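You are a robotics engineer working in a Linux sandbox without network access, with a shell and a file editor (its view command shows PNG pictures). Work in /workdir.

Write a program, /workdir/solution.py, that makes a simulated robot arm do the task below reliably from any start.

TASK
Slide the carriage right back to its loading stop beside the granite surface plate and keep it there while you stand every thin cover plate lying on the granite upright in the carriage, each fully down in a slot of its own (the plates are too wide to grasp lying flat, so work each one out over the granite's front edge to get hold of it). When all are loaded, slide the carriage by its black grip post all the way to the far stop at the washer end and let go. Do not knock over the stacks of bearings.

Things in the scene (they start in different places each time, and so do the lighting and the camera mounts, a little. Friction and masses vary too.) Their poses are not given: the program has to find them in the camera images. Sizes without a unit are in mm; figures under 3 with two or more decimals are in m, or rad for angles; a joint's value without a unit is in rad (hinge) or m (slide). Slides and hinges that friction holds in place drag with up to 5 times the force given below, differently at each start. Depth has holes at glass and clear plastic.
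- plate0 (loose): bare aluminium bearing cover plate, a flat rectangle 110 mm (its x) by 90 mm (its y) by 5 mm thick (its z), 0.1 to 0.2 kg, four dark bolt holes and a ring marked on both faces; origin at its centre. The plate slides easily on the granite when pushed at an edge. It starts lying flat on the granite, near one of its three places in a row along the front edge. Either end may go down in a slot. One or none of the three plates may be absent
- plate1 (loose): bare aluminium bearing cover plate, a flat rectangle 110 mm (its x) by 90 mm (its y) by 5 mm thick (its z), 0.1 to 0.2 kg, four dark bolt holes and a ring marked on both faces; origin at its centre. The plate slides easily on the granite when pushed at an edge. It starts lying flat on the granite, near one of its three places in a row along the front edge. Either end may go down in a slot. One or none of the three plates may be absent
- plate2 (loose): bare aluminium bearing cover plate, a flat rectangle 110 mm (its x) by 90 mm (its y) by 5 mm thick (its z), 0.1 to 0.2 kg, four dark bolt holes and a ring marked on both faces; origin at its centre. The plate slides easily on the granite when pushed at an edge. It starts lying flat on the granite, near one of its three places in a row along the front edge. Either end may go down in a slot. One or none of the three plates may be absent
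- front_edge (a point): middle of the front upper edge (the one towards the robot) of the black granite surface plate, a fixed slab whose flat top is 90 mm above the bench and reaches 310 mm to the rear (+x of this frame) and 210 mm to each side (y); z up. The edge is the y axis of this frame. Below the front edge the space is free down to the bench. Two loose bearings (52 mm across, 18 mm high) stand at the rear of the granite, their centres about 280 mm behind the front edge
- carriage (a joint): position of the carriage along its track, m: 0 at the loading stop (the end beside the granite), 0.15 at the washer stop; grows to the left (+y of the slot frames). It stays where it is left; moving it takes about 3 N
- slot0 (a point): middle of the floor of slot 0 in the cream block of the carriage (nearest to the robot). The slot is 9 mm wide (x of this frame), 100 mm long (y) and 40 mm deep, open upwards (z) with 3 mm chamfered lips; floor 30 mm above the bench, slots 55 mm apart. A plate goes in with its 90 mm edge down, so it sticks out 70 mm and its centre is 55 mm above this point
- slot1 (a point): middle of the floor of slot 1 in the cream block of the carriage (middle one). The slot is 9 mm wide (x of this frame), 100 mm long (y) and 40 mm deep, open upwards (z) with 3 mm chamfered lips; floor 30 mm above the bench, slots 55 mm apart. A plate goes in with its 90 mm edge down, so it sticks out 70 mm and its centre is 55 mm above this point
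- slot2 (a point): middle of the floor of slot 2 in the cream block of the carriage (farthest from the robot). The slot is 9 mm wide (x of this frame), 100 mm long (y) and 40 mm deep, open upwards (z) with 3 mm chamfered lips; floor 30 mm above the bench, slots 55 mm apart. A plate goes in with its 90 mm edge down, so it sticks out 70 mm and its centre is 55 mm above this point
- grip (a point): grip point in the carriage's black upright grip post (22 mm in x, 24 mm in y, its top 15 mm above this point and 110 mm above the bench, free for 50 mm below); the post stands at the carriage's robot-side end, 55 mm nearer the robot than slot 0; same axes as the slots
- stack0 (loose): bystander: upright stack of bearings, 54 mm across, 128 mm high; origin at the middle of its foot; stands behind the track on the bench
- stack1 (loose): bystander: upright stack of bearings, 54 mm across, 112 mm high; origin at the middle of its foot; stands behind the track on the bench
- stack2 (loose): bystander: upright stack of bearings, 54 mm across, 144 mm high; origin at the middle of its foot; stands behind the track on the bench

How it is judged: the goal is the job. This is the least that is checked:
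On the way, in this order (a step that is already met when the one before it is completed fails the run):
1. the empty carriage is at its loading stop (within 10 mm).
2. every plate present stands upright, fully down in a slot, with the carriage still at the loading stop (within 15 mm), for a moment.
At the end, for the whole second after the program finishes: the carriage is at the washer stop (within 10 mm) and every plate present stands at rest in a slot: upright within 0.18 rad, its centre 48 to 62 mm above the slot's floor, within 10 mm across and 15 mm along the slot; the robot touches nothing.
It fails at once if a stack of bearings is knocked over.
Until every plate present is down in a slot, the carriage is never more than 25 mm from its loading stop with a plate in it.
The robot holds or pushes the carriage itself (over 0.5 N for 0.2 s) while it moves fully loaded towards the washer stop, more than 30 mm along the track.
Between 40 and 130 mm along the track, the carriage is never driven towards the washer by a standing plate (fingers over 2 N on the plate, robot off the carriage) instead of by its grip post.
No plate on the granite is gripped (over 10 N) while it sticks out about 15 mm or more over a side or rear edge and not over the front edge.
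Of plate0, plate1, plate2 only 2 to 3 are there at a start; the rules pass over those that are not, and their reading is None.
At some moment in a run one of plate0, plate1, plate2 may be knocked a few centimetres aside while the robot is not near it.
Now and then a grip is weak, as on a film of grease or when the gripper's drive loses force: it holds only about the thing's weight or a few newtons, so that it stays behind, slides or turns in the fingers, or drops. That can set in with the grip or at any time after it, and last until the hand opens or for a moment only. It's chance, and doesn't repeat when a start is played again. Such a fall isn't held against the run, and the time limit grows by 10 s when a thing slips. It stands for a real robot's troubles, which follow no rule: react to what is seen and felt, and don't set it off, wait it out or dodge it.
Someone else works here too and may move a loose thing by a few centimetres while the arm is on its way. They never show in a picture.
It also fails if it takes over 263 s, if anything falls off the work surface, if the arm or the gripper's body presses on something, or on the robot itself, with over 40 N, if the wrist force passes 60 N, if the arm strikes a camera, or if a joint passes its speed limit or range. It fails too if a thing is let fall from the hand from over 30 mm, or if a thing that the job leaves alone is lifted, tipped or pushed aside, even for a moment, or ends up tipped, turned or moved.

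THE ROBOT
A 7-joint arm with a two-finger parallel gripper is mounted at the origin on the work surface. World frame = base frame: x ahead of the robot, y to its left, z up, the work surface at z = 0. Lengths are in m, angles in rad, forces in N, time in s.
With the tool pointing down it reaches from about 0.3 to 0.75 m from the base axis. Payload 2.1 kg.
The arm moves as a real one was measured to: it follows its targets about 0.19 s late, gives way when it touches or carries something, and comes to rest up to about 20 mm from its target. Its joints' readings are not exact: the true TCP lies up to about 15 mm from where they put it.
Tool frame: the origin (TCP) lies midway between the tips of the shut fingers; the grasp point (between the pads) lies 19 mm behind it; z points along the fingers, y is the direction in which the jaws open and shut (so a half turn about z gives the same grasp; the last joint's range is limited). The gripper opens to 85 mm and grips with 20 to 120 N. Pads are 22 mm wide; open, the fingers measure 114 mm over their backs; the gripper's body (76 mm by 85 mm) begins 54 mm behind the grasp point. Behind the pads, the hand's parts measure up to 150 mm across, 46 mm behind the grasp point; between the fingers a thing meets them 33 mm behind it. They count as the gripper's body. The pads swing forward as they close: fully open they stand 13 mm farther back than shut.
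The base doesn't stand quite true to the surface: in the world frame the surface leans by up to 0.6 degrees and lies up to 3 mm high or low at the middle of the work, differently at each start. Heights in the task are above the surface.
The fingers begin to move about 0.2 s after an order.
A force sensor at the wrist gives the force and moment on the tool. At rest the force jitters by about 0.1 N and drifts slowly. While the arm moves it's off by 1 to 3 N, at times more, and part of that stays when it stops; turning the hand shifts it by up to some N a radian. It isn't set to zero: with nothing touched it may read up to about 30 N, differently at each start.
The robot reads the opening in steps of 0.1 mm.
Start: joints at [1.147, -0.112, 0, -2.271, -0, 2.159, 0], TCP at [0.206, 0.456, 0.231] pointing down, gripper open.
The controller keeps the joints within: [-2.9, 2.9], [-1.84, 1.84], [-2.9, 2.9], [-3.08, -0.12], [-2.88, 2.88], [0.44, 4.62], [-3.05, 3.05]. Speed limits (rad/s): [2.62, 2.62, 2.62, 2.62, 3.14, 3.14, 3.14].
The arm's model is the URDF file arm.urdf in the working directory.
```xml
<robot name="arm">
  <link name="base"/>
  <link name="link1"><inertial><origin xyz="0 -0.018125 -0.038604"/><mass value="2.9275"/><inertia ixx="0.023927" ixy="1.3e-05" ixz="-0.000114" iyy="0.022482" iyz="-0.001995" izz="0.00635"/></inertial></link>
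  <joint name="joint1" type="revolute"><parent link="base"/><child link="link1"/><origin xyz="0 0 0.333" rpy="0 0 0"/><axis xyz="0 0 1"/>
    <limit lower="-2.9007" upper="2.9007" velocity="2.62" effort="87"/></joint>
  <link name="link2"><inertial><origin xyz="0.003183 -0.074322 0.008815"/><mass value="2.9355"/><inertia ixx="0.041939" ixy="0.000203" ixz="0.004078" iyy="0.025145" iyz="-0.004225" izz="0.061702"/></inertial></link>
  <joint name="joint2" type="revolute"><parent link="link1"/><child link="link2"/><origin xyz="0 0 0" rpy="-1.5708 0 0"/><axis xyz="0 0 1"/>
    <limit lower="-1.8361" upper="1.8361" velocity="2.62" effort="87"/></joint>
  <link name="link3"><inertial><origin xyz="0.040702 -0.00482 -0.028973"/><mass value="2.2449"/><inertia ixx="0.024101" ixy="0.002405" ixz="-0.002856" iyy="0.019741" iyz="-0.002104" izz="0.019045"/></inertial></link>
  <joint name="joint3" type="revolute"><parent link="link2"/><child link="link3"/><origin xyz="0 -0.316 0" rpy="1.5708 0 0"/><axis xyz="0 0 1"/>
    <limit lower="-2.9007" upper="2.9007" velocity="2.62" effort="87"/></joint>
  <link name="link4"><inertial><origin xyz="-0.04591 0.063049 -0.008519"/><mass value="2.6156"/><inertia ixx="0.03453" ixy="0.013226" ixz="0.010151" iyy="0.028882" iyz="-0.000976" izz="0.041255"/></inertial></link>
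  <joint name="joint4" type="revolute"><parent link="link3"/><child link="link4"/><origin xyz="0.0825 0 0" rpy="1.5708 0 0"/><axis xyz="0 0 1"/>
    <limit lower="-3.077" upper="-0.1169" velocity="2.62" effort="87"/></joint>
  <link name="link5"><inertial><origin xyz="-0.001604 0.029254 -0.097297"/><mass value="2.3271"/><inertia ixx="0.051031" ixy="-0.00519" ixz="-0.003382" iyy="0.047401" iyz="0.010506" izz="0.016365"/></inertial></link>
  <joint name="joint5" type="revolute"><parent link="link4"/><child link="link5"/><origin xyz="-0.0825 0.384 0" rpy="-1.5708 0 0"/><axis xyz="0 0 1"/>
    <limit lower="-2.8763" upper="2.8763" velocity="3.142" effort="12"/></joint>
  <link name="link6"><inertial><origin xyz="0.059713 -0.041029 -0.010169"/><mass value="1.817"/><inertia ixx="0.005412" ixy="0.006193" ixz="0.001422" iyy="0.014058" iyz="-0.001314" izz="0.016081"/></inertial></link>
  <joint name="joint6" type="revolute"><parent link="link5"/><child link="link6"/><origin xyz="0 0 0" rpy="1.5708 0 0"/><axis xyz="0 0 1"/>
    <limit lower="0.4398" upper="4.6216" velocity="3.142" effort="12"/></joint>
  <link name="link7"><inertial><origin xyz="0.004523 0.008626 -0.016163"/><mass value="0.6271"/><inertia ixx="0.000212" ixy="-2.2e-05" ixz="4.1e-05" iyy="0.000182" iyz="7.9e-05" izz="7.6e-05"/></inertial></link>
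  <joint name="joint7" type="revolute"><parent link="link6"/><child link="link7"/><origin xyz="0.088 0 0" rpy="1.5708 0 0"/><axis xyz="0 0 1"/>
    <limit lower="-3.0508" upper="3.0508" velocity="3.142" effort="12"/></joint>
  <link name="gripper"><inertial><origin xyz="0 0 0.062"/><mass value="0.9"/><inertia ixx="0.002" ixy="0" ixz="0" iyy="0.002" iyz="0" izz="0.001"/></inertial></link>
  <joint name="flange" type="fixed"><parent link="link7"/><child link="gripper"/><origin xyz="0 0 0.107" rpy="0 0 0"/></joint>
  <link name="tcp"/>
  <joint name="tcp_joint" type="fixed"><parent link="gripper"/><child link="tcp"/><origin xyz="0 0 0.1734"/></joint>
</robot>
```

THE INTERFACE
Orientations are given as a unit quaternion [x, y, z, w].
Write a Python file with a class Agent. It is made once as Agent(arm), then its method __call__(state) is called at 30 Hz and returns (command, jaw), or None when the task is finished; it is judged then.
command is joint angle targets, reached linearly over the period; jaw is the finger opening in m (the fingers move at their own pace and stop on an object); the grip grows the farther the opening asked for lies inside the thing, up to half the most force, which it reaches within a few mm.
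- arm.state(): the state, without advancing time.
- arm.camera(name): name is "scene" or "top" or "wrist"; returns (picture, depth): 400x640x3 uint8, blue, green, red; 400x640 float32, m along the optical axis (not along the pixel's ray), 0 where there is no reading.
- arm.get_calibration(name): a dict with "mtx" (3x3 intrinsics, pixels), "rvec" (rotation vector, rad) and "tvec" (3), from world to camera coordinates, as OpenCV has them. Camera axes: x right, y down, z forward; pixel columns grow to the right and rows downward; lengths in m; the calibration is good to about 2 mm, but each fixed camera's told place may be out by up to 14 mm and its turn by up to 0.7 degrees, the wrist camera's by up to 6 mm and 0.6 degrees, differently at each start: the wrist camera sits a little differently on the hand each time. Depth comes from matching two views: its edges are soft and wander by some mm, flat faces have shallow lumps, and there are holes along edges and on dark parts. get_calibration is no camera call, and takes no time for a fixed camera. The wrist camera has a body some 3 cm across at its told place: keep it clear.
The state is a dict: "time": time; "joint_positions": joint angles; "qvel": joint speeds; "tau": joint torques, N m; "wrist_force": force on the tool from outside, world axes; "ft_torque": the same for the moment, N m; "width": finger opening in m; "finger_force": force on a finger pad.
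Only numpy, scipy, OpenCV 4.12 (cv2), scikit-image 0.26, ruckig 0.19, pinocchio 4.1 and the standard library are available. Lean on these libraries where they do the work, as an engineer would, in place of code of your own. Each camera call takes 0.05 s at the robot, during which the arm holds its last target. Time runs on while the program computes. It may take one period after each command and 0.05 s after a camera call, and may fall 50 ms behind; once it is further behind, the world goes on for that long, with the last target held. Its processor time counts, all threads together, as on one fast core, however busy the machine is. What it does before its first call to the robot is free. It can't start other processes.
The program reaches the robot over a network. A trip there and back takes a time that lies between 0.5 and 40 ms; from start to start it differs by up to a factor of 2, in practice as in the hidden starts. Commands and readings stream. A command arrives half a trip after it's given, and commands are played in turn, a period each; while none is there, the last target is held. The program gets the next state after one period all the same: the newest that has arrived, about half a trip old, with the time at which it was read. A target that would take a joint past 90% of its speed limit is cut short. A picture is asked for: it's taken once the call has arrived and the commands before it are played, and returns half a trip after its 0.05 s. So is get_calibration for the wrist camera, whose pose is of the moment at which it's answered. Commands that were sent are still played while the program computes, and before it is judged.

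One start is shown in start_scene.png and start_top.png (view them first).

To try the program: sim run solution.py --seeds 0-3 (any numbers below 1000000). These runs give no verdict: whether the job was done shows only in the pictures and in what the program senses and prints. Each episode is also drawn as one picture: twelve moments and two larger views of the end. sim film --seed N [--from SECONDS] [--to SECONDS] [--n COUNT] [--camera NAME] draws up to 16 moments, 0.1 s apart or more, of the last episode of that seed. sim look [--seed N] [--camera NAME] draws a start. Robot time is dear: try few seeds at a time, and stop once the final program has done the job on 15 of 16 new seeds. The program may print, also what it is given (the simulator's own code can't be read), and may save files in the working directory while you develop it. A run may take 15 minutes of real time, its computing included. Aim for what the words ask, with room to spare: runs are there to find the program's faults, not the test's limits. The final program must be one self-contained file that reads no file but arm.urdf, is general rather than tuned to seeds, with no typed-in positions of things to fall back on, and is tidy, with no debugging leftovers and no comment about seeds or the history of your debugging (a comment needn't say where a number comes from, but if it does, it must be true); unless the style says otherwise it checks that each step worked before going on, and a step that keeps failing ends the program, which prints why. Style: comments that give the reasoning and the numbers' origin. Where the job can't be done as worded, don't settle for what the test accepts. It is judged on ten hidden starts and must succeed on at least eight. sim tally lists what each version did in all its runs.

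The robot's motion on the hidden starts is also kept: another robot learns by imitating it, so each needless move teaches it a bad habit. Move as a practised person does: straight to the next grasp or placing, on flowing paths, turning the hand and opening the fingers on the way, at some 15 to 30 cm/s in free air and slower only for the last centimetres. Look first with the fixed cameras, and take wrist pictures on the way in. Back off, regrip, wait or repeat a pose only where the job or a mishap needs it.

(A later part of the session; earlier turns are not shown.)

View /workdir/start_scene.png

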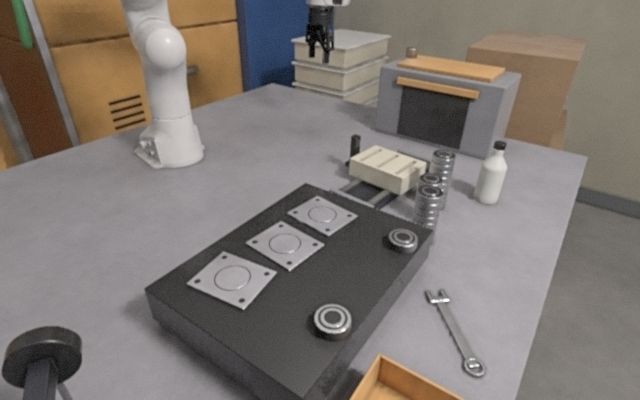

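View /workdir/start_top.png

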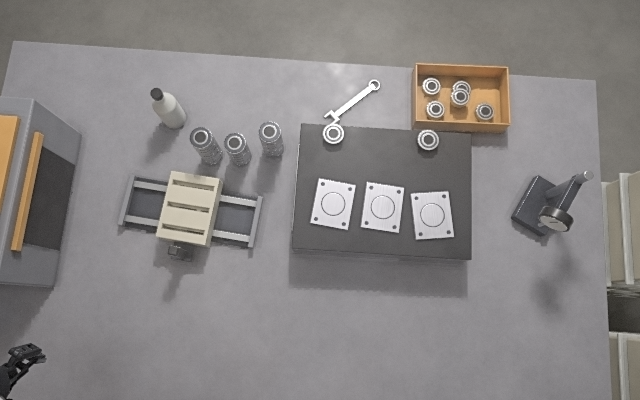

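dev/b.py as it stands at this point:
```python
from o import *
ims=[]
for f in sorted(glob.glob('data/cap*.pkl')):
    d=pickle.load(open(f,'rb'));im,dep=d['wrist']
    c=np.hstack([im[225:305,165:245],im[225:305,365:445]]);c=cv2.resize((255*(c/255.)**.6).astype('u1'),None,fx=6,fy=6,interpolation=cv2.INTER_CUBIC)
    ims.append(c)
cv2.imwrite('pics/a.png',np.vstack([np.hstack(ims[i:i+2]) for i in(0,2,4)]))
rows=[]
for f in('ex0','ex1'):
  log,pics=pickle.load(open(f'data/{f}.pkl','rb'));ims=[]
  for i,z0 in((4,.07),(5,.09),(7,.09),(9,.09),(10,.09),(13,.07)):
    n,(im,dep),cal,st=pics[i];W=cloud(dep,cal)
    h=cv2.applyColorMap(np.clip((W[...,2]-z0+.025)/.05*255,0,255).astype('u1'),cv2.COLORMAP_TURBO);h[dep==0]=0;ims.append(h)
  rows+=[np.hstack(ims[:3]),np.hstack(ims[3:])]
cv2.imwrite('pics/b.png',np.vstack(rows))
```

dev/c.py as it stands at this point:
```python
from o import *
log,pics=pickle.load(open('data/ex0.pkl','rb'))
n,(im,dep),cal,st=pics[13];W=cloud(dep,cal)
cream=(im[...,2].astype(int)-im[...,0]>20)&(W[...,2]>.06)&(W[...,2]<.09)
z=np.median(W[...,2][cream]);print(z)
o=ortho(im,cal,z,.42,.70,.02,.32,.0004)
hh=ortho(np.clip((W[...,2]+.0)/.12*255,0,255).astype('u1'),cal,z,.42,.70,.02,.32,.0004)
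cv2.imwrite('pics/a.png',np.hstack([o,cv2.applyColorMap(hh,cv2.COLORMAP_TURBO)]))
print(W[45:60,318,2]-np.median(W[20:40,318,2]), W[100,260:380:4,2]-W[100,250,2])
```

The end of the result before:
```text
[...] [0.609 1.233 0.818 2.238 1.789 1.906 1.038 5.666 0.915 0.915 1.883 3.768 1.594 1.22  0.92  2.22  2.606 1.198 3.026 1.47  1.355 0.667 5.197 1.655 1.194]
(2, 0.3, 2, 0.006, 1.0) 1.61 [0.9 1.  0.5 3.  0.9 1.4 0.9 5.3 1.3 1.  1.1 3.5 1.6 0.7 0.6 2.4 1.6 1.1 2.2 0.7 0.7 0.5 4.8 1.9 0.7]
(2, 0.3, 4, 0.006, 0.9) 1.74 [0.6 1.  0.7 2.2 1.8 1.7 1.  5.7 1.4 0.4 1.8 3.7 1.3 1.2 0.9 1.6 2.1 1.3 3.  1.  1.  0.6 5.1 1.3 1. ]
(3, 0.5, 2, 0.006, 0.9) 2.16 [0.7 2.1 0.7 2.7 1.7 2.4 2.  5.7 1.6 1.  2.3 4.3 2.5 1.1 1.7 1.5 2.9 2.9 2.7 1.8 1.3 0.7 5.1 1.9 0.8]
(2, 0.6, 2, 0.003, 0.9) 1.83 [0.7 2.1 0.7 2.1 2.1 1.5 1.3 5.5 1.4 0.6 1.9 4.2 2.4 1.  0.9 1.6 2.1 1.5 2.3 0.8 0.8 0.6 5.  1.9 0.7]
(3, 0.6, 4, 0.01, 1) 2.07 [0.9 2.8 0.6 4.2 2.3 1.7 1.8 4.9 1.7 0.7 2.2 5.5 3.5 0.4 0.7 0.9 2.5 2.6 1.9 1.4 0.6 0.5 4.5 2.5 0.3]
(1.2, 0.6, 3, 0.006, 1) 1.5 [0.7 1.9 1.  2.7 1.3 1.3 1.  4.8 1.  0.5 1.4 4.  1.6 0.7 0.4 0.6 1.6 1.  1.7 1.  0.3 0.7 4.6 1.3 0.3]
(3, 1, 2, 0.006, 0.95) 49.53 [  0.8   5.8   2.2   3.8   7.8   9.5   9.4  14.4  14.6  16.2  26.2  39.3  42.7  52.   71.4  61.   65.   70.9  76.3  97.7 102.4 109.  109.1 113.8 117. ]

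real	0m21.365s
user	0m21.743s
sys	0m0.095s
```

```bash
cd /workdir; sed -i 's/KI, KP, KF, V0, SHARE = .*/KI, KP, KF, V0, SHARE = 1.5, 0.35, 3.0, 0.006, 0.97/' dev/p1.py
cat > dev/p2.py <<'E'


# ---------------------------------------------------------------------------- vision

def pose_of_camera(calibration):
    to_camera = turn(*np.ravel(calibration["rvec"]))
    to_camera[:3, 3] = np.ravel(calibration["tvec"])
    return np.linalg.inv(to_camera)


def tip_setback(opening):
    """How far the fingertips stand behind the TCP: they swing on an arc, 13 mm at 85 mm."""
    return 0.013 * (opening / 0.085) ** 2.4


class View:
    """A picture and its depth, with the camera's pose."""

    def __init__(self, picture, depth, matrix, pose):
        self.picture, self.matrix, self.pose = picture, matrix, pose
        self.depth = cv2.medianBlur(depth, 3)       # closes single-pixel holes

    def project(self, points):
        """Pixel columns and rows of points."""
        pixels = transform(np.linalg.inv(self.pose), points) @ self.matrix.T
        ahead = np.maximum(pixels[..., 2], 1e-3)
        return (pixels[..., 0] / ahead).astype(np.float32), (pixels[..., 1] / ahead).astype(np.float32)

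    def lift(self, frame, columns, rows, depth):
        """The points that pixels show, in a frame's coordinates."""
        rays = np.stack([columns, rows, np.ones_like(depth)], -1) @ np.linalg.inv(self.matrix).T
        return transform(relative(frame, self.pose), rays * depth[..., None])

    def cloud(self, frame, step):
        rows, columns = np.nonzero(self.depth[::step, ::step])
        return self.lift(frame, columns * step, rows * step, self.depth[rows * step, columns * step])

    def heights(self, frame, spots, level=0.0):
        """Height in the frame of what is seen towards spots (x, y, level); NaN if nothing is."""
        points = np.concatenate([spots, np.full_like(spots[..., :1], level)], -1)
        columns, rows = self.project(transform(frame, points))
        depth = cv2.remap(self.depth, columns, rows, cv2.INTER_NEAREST)
        return np.where(depth > 0, self.lift(frame, columns, rows, depth)[..., 2], np.nan)

    def colours(self, frame, spots):
        points = np.concatenate([spots, np.zeros_like(spots[..., :1])], -1)
        return cv2.remap(self.picture, *self.project(transform(frame, points)), cv2.INTER_LINEAR).astype(np.float32)


def grid(low, high, pitch):
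    """Spots (x, y) that cover a rectangle, x along the first index."""
    axes = [np.arange(a, b, pitch) for a, b in zip(low, high)]
    return np.stack(np.meshgrid(*axes, indexing="ij"), -1)


def settle_on_plane(view, frame, size, tolerance=0.0015, reach=0.025, step=4):
    """Raise and tilt a frame on to the flat face of this size that is seen near its xy plane."""
    points = view.cloud(frame, step)
    points = points[(np.abs(points) < np.r_[size / 2, reach]).all(1)]
    if len(points) < 100:
        return None
    points = points[::len(points) // 2000 + 1]
    terms, z = np.c_[points[:, :2], np.ones(len(points))], points[:, 2]
    triples = np.random.default_rng(0).integers(len(points), size=(80, 3))
    planes = (np.linalg.pinv(terms[triples]) @ z[triples][..., None])[..., 0]
    support = (np.abs(planes @ terms.T - z) < tolerance).sum(1)
    plane = planes[np.argmax(support * (np.hypot(*planes[:, :2].T) < 0.08))]
    # Seen from close by, plates can outnumber the granite that they lie on.
    if tolerance < PLATE_THICKNESS / 2 and \
            np.mean(np.abs(z - terms @ plane + PLATE_THICKNESS) < tolerance) > 0.15:
        plane = plane - [0, 0, PLATE_THICKNESS]
    for _ in range(3):
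        on = np.abs(terms @ plane - z) < tolerance
        plane = np.linalg.lstsq(terms[on], z[on])[0]
    return frame @ shift(z=plane[2]) @ turn(x=plane[1], y=-plane[0])


def match_rectangles(evidence, spots, size, angles, least):
    """Rectangles in a map that is +1 on them, -1 beside them and 0 where that is unknown.

    Returns their poses in the map's frame, best first. A score of 1 is a full inside with a
    free 8 mm margin all round; touching neighbours spoil only a part of that.
    """
    pitch = spots[1, 0, 0] - spots[0, 0, 0]
    half = int((np.hypot(*size) / 2 + 0.012) / pitch)
    cells = (np.stack(np.indices((2 * half + 1,) * 2), -1) - half) * pitch
    scores = []
    for angle in angles:
        outside = (np.abs(cells @ turn(z=angle)[:2, :2]) - size / 2).max(-1)
        inner, margin = outside < 0, (outside >= 0) & (outside < 0.008)
        kernel = (inner / inner.sum() - margin / margin.sum()) / 2
        scores.append(cv2.filter2D(evidence.astype(np.float32), -1, kernel, borderType=cv2.BORDER_CONSTANT))
    best, best_angle = np.max(scores, 0), np.argmax(scores, 0)
    found = []
    while best.max() > least:
        cell = np.unravel_index(best.argmax(), best.shape)
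        found.append(shift(*spots[cell]) @ turn(z=angles[best_angle[cell]]))
        best[np.linalg.norm(spots - spots[cell], axis=-1) < 0.8 * size.min()] = 0
    return found


def fit_outline(view, frame, size, drop, searches):
    """Slide and turn a frame on a rectangular top face until its outline lies on the depth edges.

    The edge is taken where the surface falls `drop` below the face. Depth makes things look
    somewhat too large or small, so a common growth is fitted along with the pose. Returns
    the frame and the share of each side (+x, -x, +y, -y) that was seen where it should be.
    """
    normals = np.repeat([[1.0, 0], [-1, 0], [0, 1], [0, -1]], 40, axis=0)
    along = np.tile(np.linspace(-0.44, 0.44, 40), 4)[:, None]
    outline = (normals / 2 + np.abs(normals[:, ::-1]) * along) * size
    moments = outline[:, 0] * normals[:, 1] - outline[:, 1] * normals[:, 0]
    terms = np.c_[normals, moments, np.ones(len(normals))]
    for search in searches:
        steps = np.linspace(-search, search, 61)
        heights = view.heights(frame, outline[:, None] + steps[:, None] * normals[:, None], -drop)
        inside = np.where(np.isnan(heights), 0.5, heights > -drop)
        clear = ~(heights > 0.001 + drop).any(1) & (np.isnan(heights).mean(1) < 0.3)
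        seen = clear & (inside[:, :3] == 1).all(1) & (inside[:, -3:] == 0).all(1)
        offsets = (2 * inside.mean(1) - 1) * search
        # On a side turned away from the camera it is the upper edge that ends the face.
        eye = relative(frame, view.pose)[:3, 3]
        offsets -= drop * np.maximum(((outline - eye[:2]) * normals).sum(1), 0) / eye[2]
        weights = seen.astype(float)
        for _ in range(5):
            prior = np.diag([0.05, 0.05, 1e-4, 3.0])    # keeps what is not seen as it was
            change = np.linalg.solve(terms.T * weights @ terms + prior, terms.T * weights @ offsets)
            misfit = np.abs(offsets - terms @ change)
            weights = seen / (1 + (misfit / (0.15 * search)) ** 2)
        frame = frame @ shift(*change[:2]) @ turn(z=change[2])
    return frame, (seen & (misfit < 0.3 * search)).reshape(4, -1).mean(1)


def fingertip_correction(view, opening):
    """The shift of the wrist camera's told place that puts the pads where the picture has them.

    The view's pose is in the tool frame. Edges of the two pads are laid over the picture, and
    the shift with the most contrast across them is searched, coarse to fine.
    """
    starts, ends = [], []
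    tip, thickness = -tip_setback(opening), 0.0075
    for side in (-1, 1):
        face, back = side * opening / 2, side * (opening / 2 + thickness)
        for start, end in (((-PAD_HALF, face, tip), (PAD_HALF, face, tip)),
                           ((-PAD_HALF, face, tip), (-PAD_HALF, back, tip)),
                           ((PAD_HALF, face, tip), (PAD_HALF, face, tip - 0.015)),
                           ((-PAD_HALF, back, tip), (-PAD_HALF, back, tip - 0.015))):
            starts.append(start)
            ends.append(end)
    starts, ends = np.array(starts), np.array(ends)
    points = (starts[:, None] + np.linspace(0.15, 0.85, 6)[:, None] * (ends - starts)[:, None]).reshape(-1, 3)
    runs = np.array(view.project(ends)) - view.project(starts)
    across = np.repeat((runs[::-1] * [[1], [-1]] / np.hypot(*runs)).T, 6, axis=0)
    grey = np.log(cv2.cvtColor(view.picture, cv2.COLOR_BGR2GRAY).astype(np.float32) + 20)
    best = np.zeros(3)
    for pitch, count, blur in ((0.001, 7, 1.5), (0.00025, 5, 0.7)):
        smooth = cv2.GaussianBlur(grey, (0, 0), blur)
        gradient = np.dstack([cv2.Sobel(smooth, -1, 1, 0), cv2.Sobel(smooth, -1, 0, 1)])
        shifts = best + (np.indices((2 * count + 1,) * 3).reshape(3, -1).T - count) * pitch
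        seen = cv2.remap(gradient, *view.project(points - shifts[:, None]), cv2.INTER_LINEAR)
        best = shifts[np.argmax(np.sqrt(np.abs((seen * across).sum(-1))).sum(1))]
    return shift(*best)


def find_bench(view):
    """The bench's plane, seen over the ground that the arm covers ahead of it."""
    ahead = shift(x=0.5)
    bench = settle_on_plane(view, ahead, np.array([0.5, 1.0]), tolerance=0.004, reach=0.04)
    if bench is None:
        raise Failure("the top camera does not show the bench")
    return bench @ np.linalg.inv(ahead)


WORKSPACE = grid((0.25, -0.65), (1.0, 0.65), 0.004)
SQUARELY = np.radians(np.arange(-20, 21, 4))    # fixtures face the robot, roughly


def find_face(view, bench, height, size, name):
    """The centre of the rectangular face of this size at this height, in the top picture."""
    frame = bench @ shift(z=height)
    heights = view.heights(frame, WORKSPACE)
    evidence = np.where(np.isnan(heights), 0, np.where(np.abs(heights) < 0.011, 1, -1))
    found = match_rectangles(evidence, WORKSPACE, size, SQUARELY, 0.55)
    if not found:
        raise Failure(f"the top camera does not show the {name}")
    return fit_outline(view, frame @ found[0], size, 0.020, (0.025, 0.015))[0]


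def carriage_position(view, block):
    """The carriage's way from the loading stop, from the two ends of its track."""
    spots = grid((-0.05, -0.28), (0.05, 0.28), 0.002)
    heights = view.heights(block @ shift(z=-BLOCK_HEIGHT), spots, 0.015)
    # The end stops are 25 mm high and span the track, which is lower between its rails.
    raised = (heights > 0.013) & (heights < 0.04)
    profile = cv2.blur(raised.mean(0)[None], (5, 1))[0]
    ys = spots[0, :, 1]
    ways = np.arange(-0.02, TRAVEL + 0.02, 0.001)
    scores = [np.interp(-way - STOP_GAP, ys, profile) + np.interp(TRAVEL - way + STOP_GAP, ys, profile) for way in ways]
    return ways[np.array(scores) > 0.9 * max(scores)].mean()


STOP_GAP = 0.078


def plates_from_above(view, granite):
    """The plates on the granite, in its frame, from the top picture: bright on black."""
    frame = granite @ shift(z=PLATE_THICKNESS)
    spots = grid(-GRANITE / 2 - [0.06, 0.02], GRANITE / 2 + 0.02, 0.003)
    grey = view.colours(frame, spots).mean(-1)
    on_top = np.abs(np.nan_to_num(view.heights(frame, spots), nan=1.0)) < 0.012
    black = np.percentile(grey[on_top], 30)
    evidence = np.where(on_top & (grey > 1.2 * black + 20), 1, -1)
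    angles = np.radians(np.arange(-90, 90, 5))
    return [shift(z=PLATE_THICKNESS) @ pose for pose in match_rectangles(evidence, spots, PLATE, angles, 0.55)]


def refit_granite(view, granite):
    """The granite in a wrist picture, or None; and whether its front edge was seen."""
    granite = settle_on_plane(view, granite, GRANITE)
    if granite is None:
        return None, False
    granite, sides = fit_outline(view, granite, GRANITE, 0.004, (0.035, 0.010))
    return granite, sides[1] > 0.15


def refit_plate(view, granite, expected):
    """The top face of the plate that is nearest to the expected one in a wrist picture, or None."""
    guess = relative(granite, expected)
    frame = granite @ shift(*guess[:2, 3], PLATE_THICKNESS)
    spots = grid((-0.15, -0.15), (0.15, 0.15), 0.003)
    heights = view.heights(frame, spots)
    evidence = 1.0 * (np.abs(heights) < PLATE_THICKNESS / 2) - (heights < -PLATE_THICKNESS / 2)
    angles = yaw_of(guess) + np.radians(np.arange(-42, 43, 6))
    found = [pose for pose in match_rectangles(evidence, spots, PLATE, angles, 0.42)
             if distance(pose, np.eye(4)) < 0.075]
    if not found:
        return None
    nearest = min(found, key=lambda pose: distance(pose, np.eye(4)))
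    plate, sides = fit_outline(view, frame @ nearest, PLATE, PLATE_THICKNESS / 2, (0.012, 0.007))
    return plate if min(sides[:2].sum(), sides[2:].sum()) > 0.25 else None


def refit_block(view, block):
    """The top of the carriage's block in a wrist picture, or None."""
    block = settle_on_plane(view, block, BLOCK + 0.03, reach=0.02, step=3)
    if block is None:
        return None
    spots = grid((-0.13, -0.11), (0.13, 0.11), 0.003)
    heights = view.heights(block, spots)
    evidence = 1.0 * (np.abs(heights) < 0.004) - (heights < -0.004)
    found = match_rectangles(evidence, spots, BLOCK, np.radians([-3, 0, 3]), 0.3)
    if not found:
        return None
    block, sides = fit_outline(view, block @ found[0], BLOCK, 0.004, (0.008, 0.006))
    return block if min(sides[:2].sum(), sides[2:].sum()) > 0.25 else None
E
cat dev/p1.py dev/p2.py > dev/s.py
cat > dev/t1.py <<'E'
from s import *
import pickle,glob,time
np.set_printoptions(precision=4,suppress=True,linewidth=170)
def xy(T): return np.r_[T[:3,3]*1e3,np.degrees(yaw_of(T))].round(1)
def draw(im,v,T,size,col=(0,0,255),k=1):
    c=np.array([[1,1],[1,-1],[-1,-1],[-1,1]])*size/2;u,w=v.project(transform(T,np.c_[c,np.zeros(4)]))
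    cv2.polylines(im,[np.round((np.c_[u,w]*k+(k-1)/2)*16).astype(np.int32)],True,col,1,cv2.LINE_AA,4)
kin=Kinematics()
if __name__=='__main__':
  ims=[]
  for f in sorted(glob.glob('data/cap*.pkl')):
    d=pickle.load(open(f,'rb'));t=time.time()
    mount=relative(kin.pose(d['st']['joint_positions']),pose_of_camera(d['wrist_cal']))
    c=fingertip_correction(View(*d['wrist'],d['wrist_cal']['mtx'],mount),d['st']['width']);t1=time.time()
    v=View(*d['top'],d['top_cal']['mtx'],pose_of_camera(d['top_cal']));b=find_bench(v)
    g=find_face(v,b,GRANITE_HEIGHT,GRANITE,'g');bl=find_face(v,b,BLOCK_HEIGHT,BLOCK,'b');t2=time.time();ps=plates_from_above(v,g)
    print(xy(c),xy(g),xy(bl),round(carriage_position(v,bl),3),[xy(p) for p in ps],np.round([t1-t,t2-t1,time.time()-t2],2))
    h=v.heights(bl@shift(z=-.07),grid((-.05,-.28),(.05,.28),.002),.015);pr=np.nanmedian(h,0);ys=np.arange(-.28,.28,.002);print('   stops',ys[(pr>.014)&(pr<.04)&(abs(ys)>.08)])
    im=v.picture.copy();draw(im,v,g,GRANITE);draw(im,v,bl,BLOCK);[draw(im,v,g@p,PLATE) for p in ps];ims.append(im)
  cv2.imwrite('pics/a.png',np.vstack([np.hstack(ims[:3]),np.hstack(ims[3:])]))
  ims=[]
  for f in('ex0','ex1'):
    log,pics=pickle.load(open(f'data/{f}.pkl','rb'))
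    v=View(*pics[0][1],pics[0][2]['mtx'],pose_of_camera(pics[0][2]));b=find_bench(v)
    g=find_face(v,b,GRANITE_HEIGHT,GRANITE,'g');bl=find_face(v,b,BLOCK_HEIGHT,BLOCK,'b');ps=plates_from_above(v,g);P=g@min(ps,key=lambda p:abs((g@p)[1,3]+.22))
    mount=relative(kin.pose(pics[2][3]['joint_positions']),pose_of_camera(pics[2][2]));K=pics[2][2]['mtx']
    mount=fingertip_correction(View(*pics[2][1],K,mount),.0854)@mount;print('top',xy(g),xy(P),xy(bl))
    for i in (3,4,13,14,5,6,7,9,12):
        t=time.time();v=View(*pics[i][1],K,kin.pose(pics[i][3]['joint_positions'])@mount);im=v.picture.copy()
        if i in(3,4,13,14):
            r=refit_block(v,bl);print(i,r is not None and xy(r),round(time.time()-t,3))
            if r is not None: draw(im,v,r,BLOCK)
        else:
            g2,ok=refit_granite(v,g);p=refit_plate(v,g2,P);print(i,xy(g2),ok,p is not None and (xy(p),xy(relative(g2,p))),round(time.time()-t,3));draw(im,v,g2,GRANITE)
            if p is not None: draw(im,v,p,PLATE)
        ims.append(im)
  cv2.imwrite('pics/b.png',np.vstack([np.hstack(ims[i:i+3]) for i in (0,3,6,9,15)]))
E
python dev/t1.py
```

View /workdir/pics/b.png

```text
[-3.5  1.8  4.5  0. ] [ 663.6 -237.9   94.6   -4.7] [580.8 248.8  79.    2.3] 0.079 [array([-41.,  -2.,   5.,  -5.]), array([ -47., -116.,    5.,   -5.])] [0.02 0.12 0.07]
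   stops [-0.26  -0.172 -0.17  -0.168 -0.166 -0.164 -0.162 -0.16  -0.158 -0.156  0.08   0.082  0.084  0.086  0.154  0.156  0.158  0.16   0.162  0.164  0.166  0.168  0.17 ]
[-4.5  0.5  1.5  0. ] [ 661.1 -234.6   94.8   -3.7] [585.4 218.5  78.5  -4.9] 0.041 [array([ -53., -116.,    5.,   -5.]), array([-38., 121.,   5.,   5.]), array([-50.,   4.,   5., -10.])] [0.03 0.11 0.05]
   stops [-0.23  -0.228 -0.148 -0.146 -0.144 -0.142 -0.14  -0.138 -0.136 -0.134 -0.132 -0.13   0.08   0.082  0.18   0.182  0.184  0.186  0.188  0.19   0.192  0.194  0.196]
[ 0.2 -0.2  4.8  0. ] [ 647.6 -232.7   96.5    1.1] [556.3 189.1  73.7  -2.7] 0.043 [array([-53., 118.,   5.,  10.]), array([-50.,   1.,   5.,  -5.]), array([ -44., -119.,    5.,    0.])] [0.02 0.1  0.05]
   stops [-0.206 -0.204 -0.138 -0.136 -0.134 -0.132 -0.13  -0.128 -0.126 -0.124  0.08   0.184  0.186  0.188  0.19   0.192  0.194  0.196  0.198  0.2  ]
[-2.5 -4.2  3.3  0. ] [ 645.4 -170.7   85.4    4.4] [550.4 252.6  70.6  -3.7] 0.079 [array([-53.,   1.,   5.,  -5.]), array([ -47., -122.,    5.,    0.])] [0.02 0.1  0.05]
   stops [-0.212 -0.178 -0.176 -0.174 -0.172 -0.17  -0.168 -0.166  0.08   0.082  0.148  0.15   0.152  0.154  0.156  0.158  0.16   0.162  0.164  0.166]
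[ 4.   1.2 -0.2  0. ] [ 657.1 -214.4   84.3   -3.2] [559.4 202.   68.2  -4.8] 0.047 [array([-50.,   4.,   5.,  10.]), array([-53., 118.,   5., -10.])] [0.02 0.1  0.05]
   stops [-0.192 -0.19  -0.148 -0.146 -0.144 -0.142 -0.14  -0.138 -0.136 -0.134 -0.132  0.08   0.082  0.084  0.178  0.18   0.182  0.184  0.186  0.188  0.19   0.192  0.194]
[ 1.  -0.2 -2.3  0. ] [ 653.4 -225.7   80.8   -4.7] [572.  248.4  61.   -2.7] 0.096 [array([ -38., -119.,    5.,   -5.]), array([-38., 118.,   5.,   5.]), array([-50.,  -2.,   5.,   0.])] [0.02 0.1  0.05]
   stops [-0.25  -0.248 -0.194 -0.192 -0.19  -0.188 -0.186 -0.184 -0.182 -0.18   0.08   0.082  0.136  0.138  0.14   0.142  0.144  0.146  0.148  0.15   0.152]
top [ 645.4 -170.7   85.4    4.4] [ 592.5 -173.9   90.9   -0.6] [550.4 252.6  70.6  -3.7]
3 [573.6 230.5  76.   -0.8] 0.01
4 [571.7 231.4  75.   -0.5] 0.009
13 [575.4 225.9  72.8  -0.9] 0.009
14 [573.5 227.6  72.9  -0.6] 0.009
5 [ 647.6 -170.6   91.8    1.3] False (array([ 604.8, -208.5,   98. ,   -1.1]), array([-43.6, -37.1,   5. ,  -2.4])) 0.023
6 [ 647.5 -170.7   92.     2.1] False (array([ 604.6, -206.7,   98. ,   -1.1]), array([-44.2, -34.6,   5. ,  -3.2])) 0.023
7 [ 655.5 -170.    92.4    4.4] True (array([ 604.5, -205.5,   98.3,   -1. ]), array([-53.6, -31.7,   5. ,  -5.4])) 0.023
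9 [ 651.3 -167.9   86.6    4.8] True (array([ 601.1, -194.2,   92.7,   -0.6]), array([-52.4, -22.1,   5. ,  -5.4])) 0.024
12 [ 654.3 -193.4   87.9    4.8] True (array([ 601.8, -194.2,   93.6,   -0.4]), array([-52.5,   3.6,   5. ,  -5.1])) 0.025
top [ 661.1 -234.6   94.8   -3.7] [ 611.4 -227.4   99.5  -13.7] [585.4 218.5  78.5  -4.9]
3 False 0.009
4 False 0.007
13 [585.3 203.8  75.2  -5.4] 0.009
14 [584.5 205.9  75.3  -5.2] 0.009
5 [ 651.5 -250.3   93.8   -3.9] True (array([ 600.5, -245.6,   98.2,  -12.1]), array([-51.1,   1.2,   5. ,  -8.3])) 0.025
6 [ 660.  -250.9   94.    -3.9] False (array([ 600.6, -244.1,   98.2,  -11.9]), array([-59.7,   2.6,   5. ,  -8. ])) 0.023
7 [ 651.6 -249.5   93.8   -3.9] True (array([ 600.7, -243.2,   98.1,  -11.7]), array([-51.2,   2.7,   5. ,  -7.8])) 0.022
9 [ 645.3 -238.1   84.7   -3. ] True (array([ 596.2, -232.4,   90.3,  -10.8]), array([-49.4,   3. ,   5. ,  -7.7])) 0.021
12 [ 647.1 -241.9   85.7   -3.4] True (array([ 596.8, -233. ,   91.3,  -11.1]), array([-50.8,   5.9,   5. ,  -7.7])) 0.022
```

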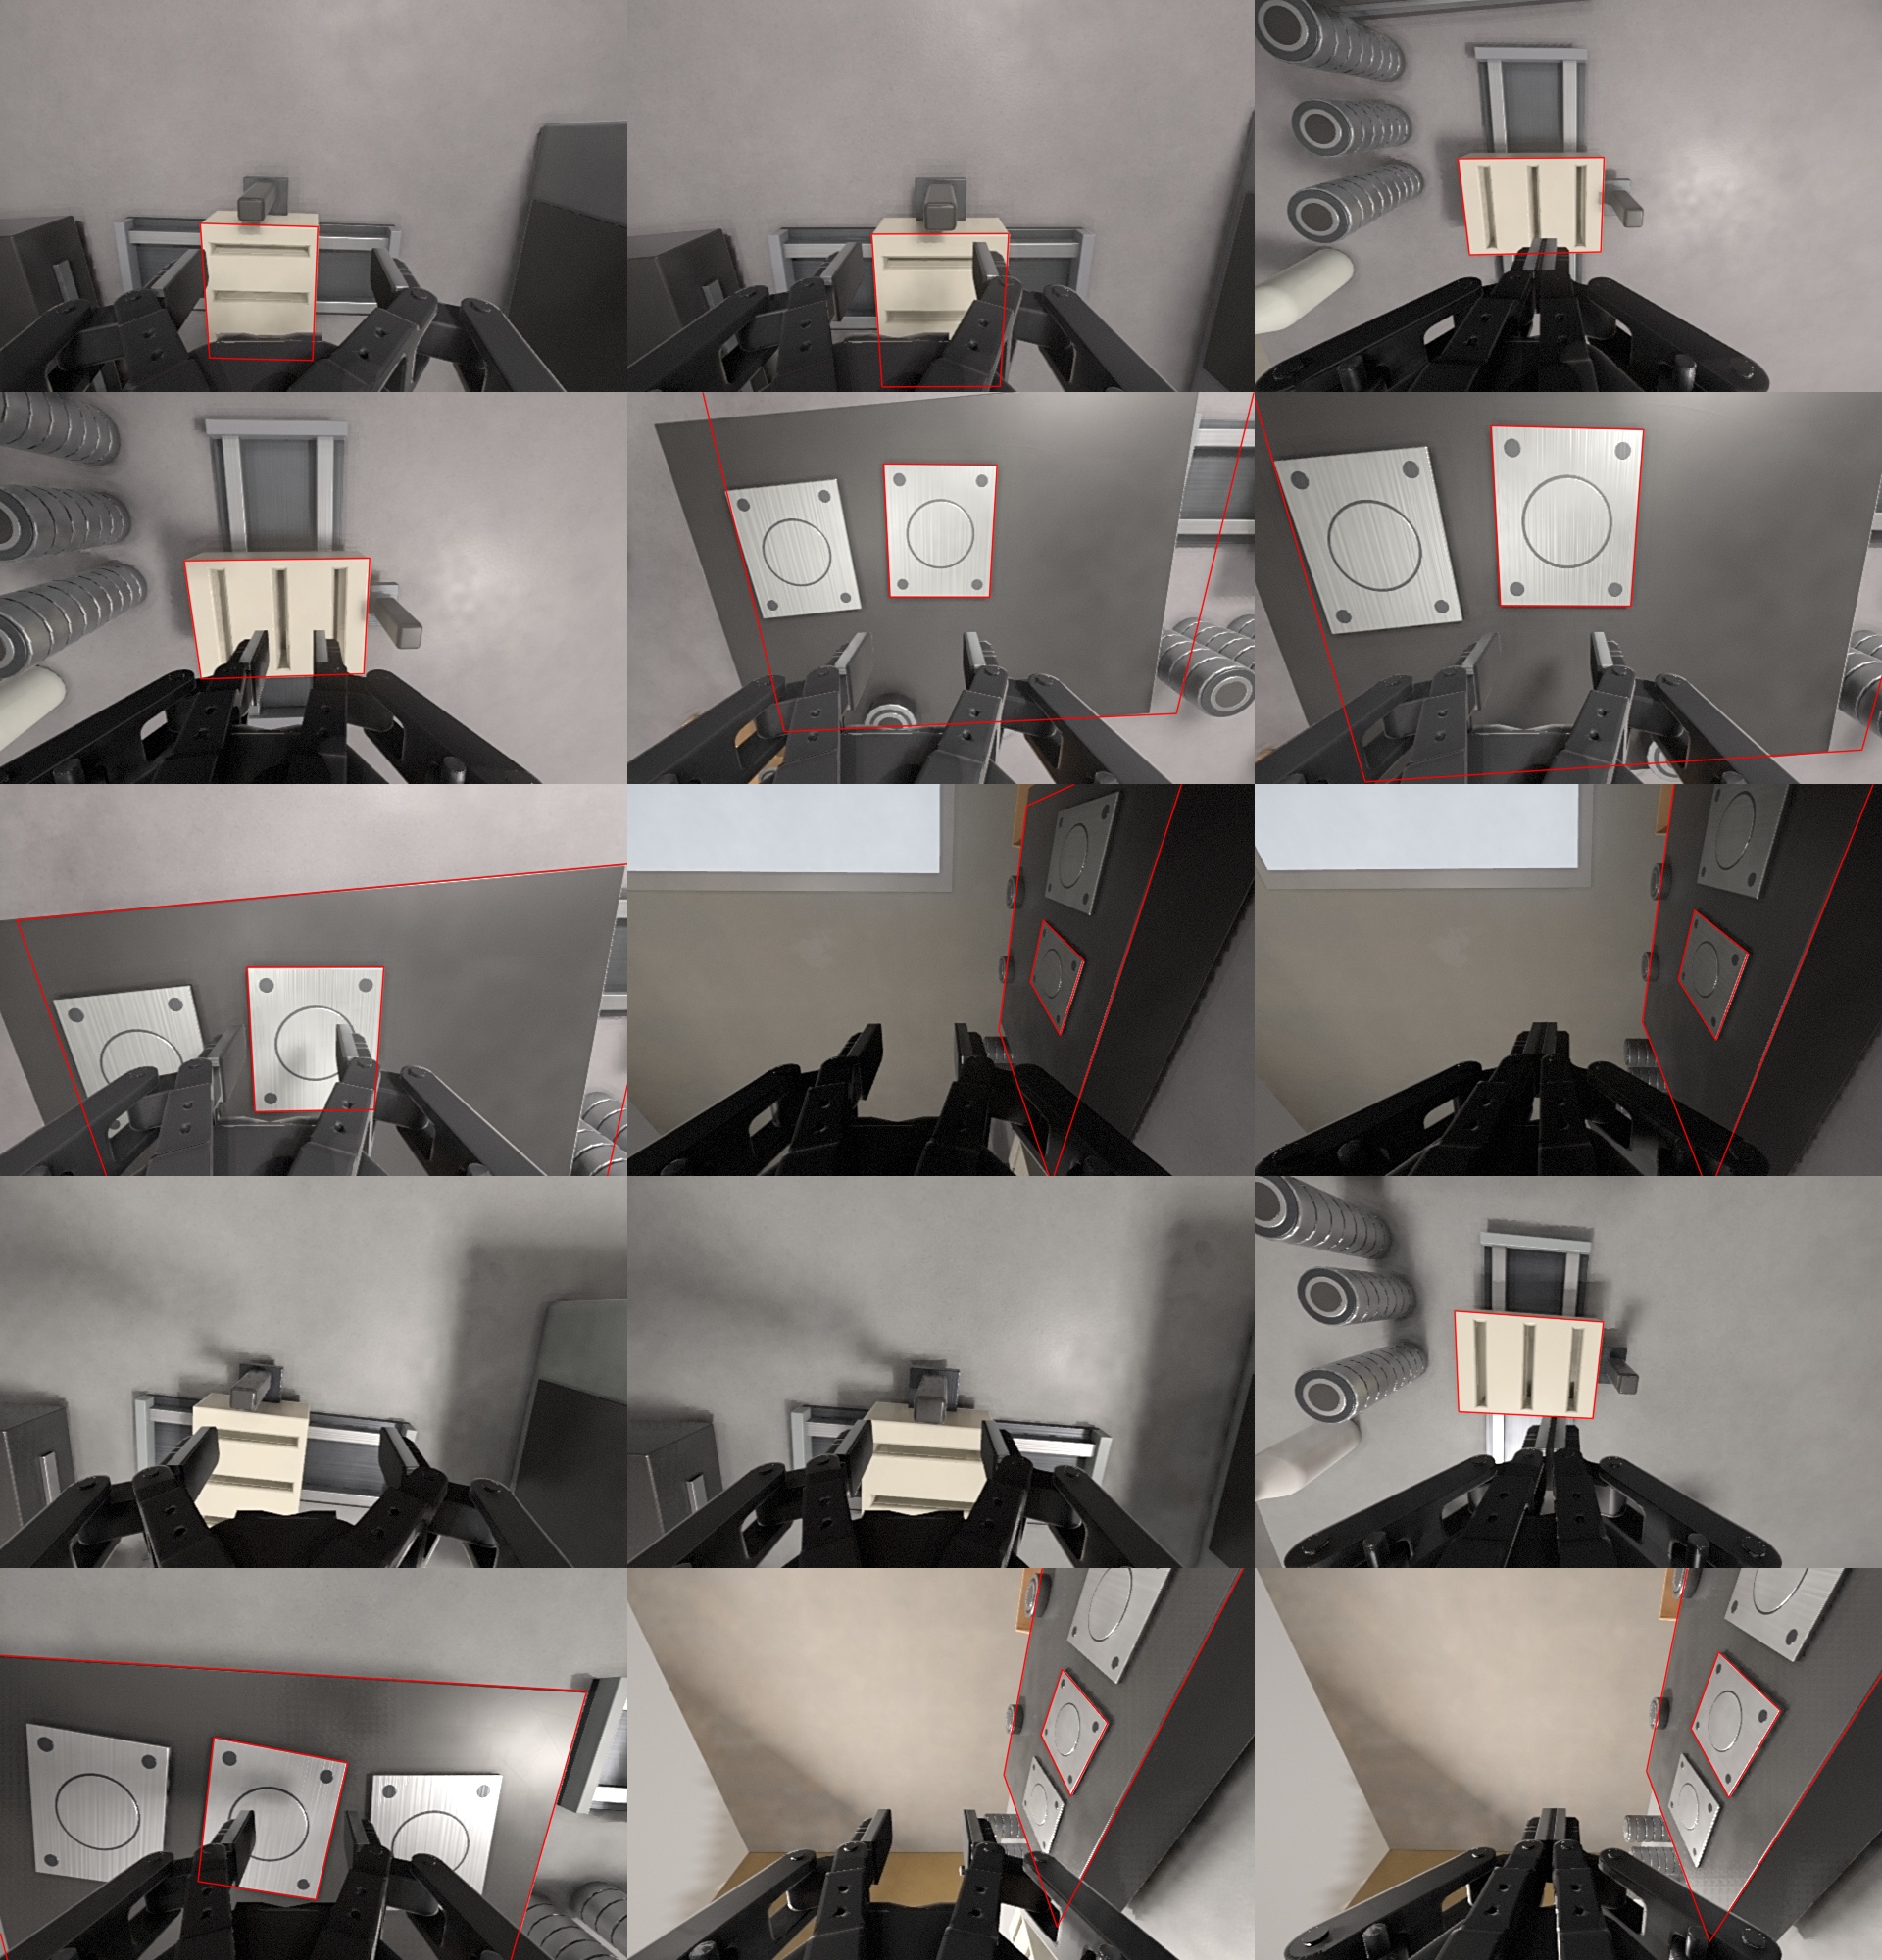

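View /workdir/pics/a.png

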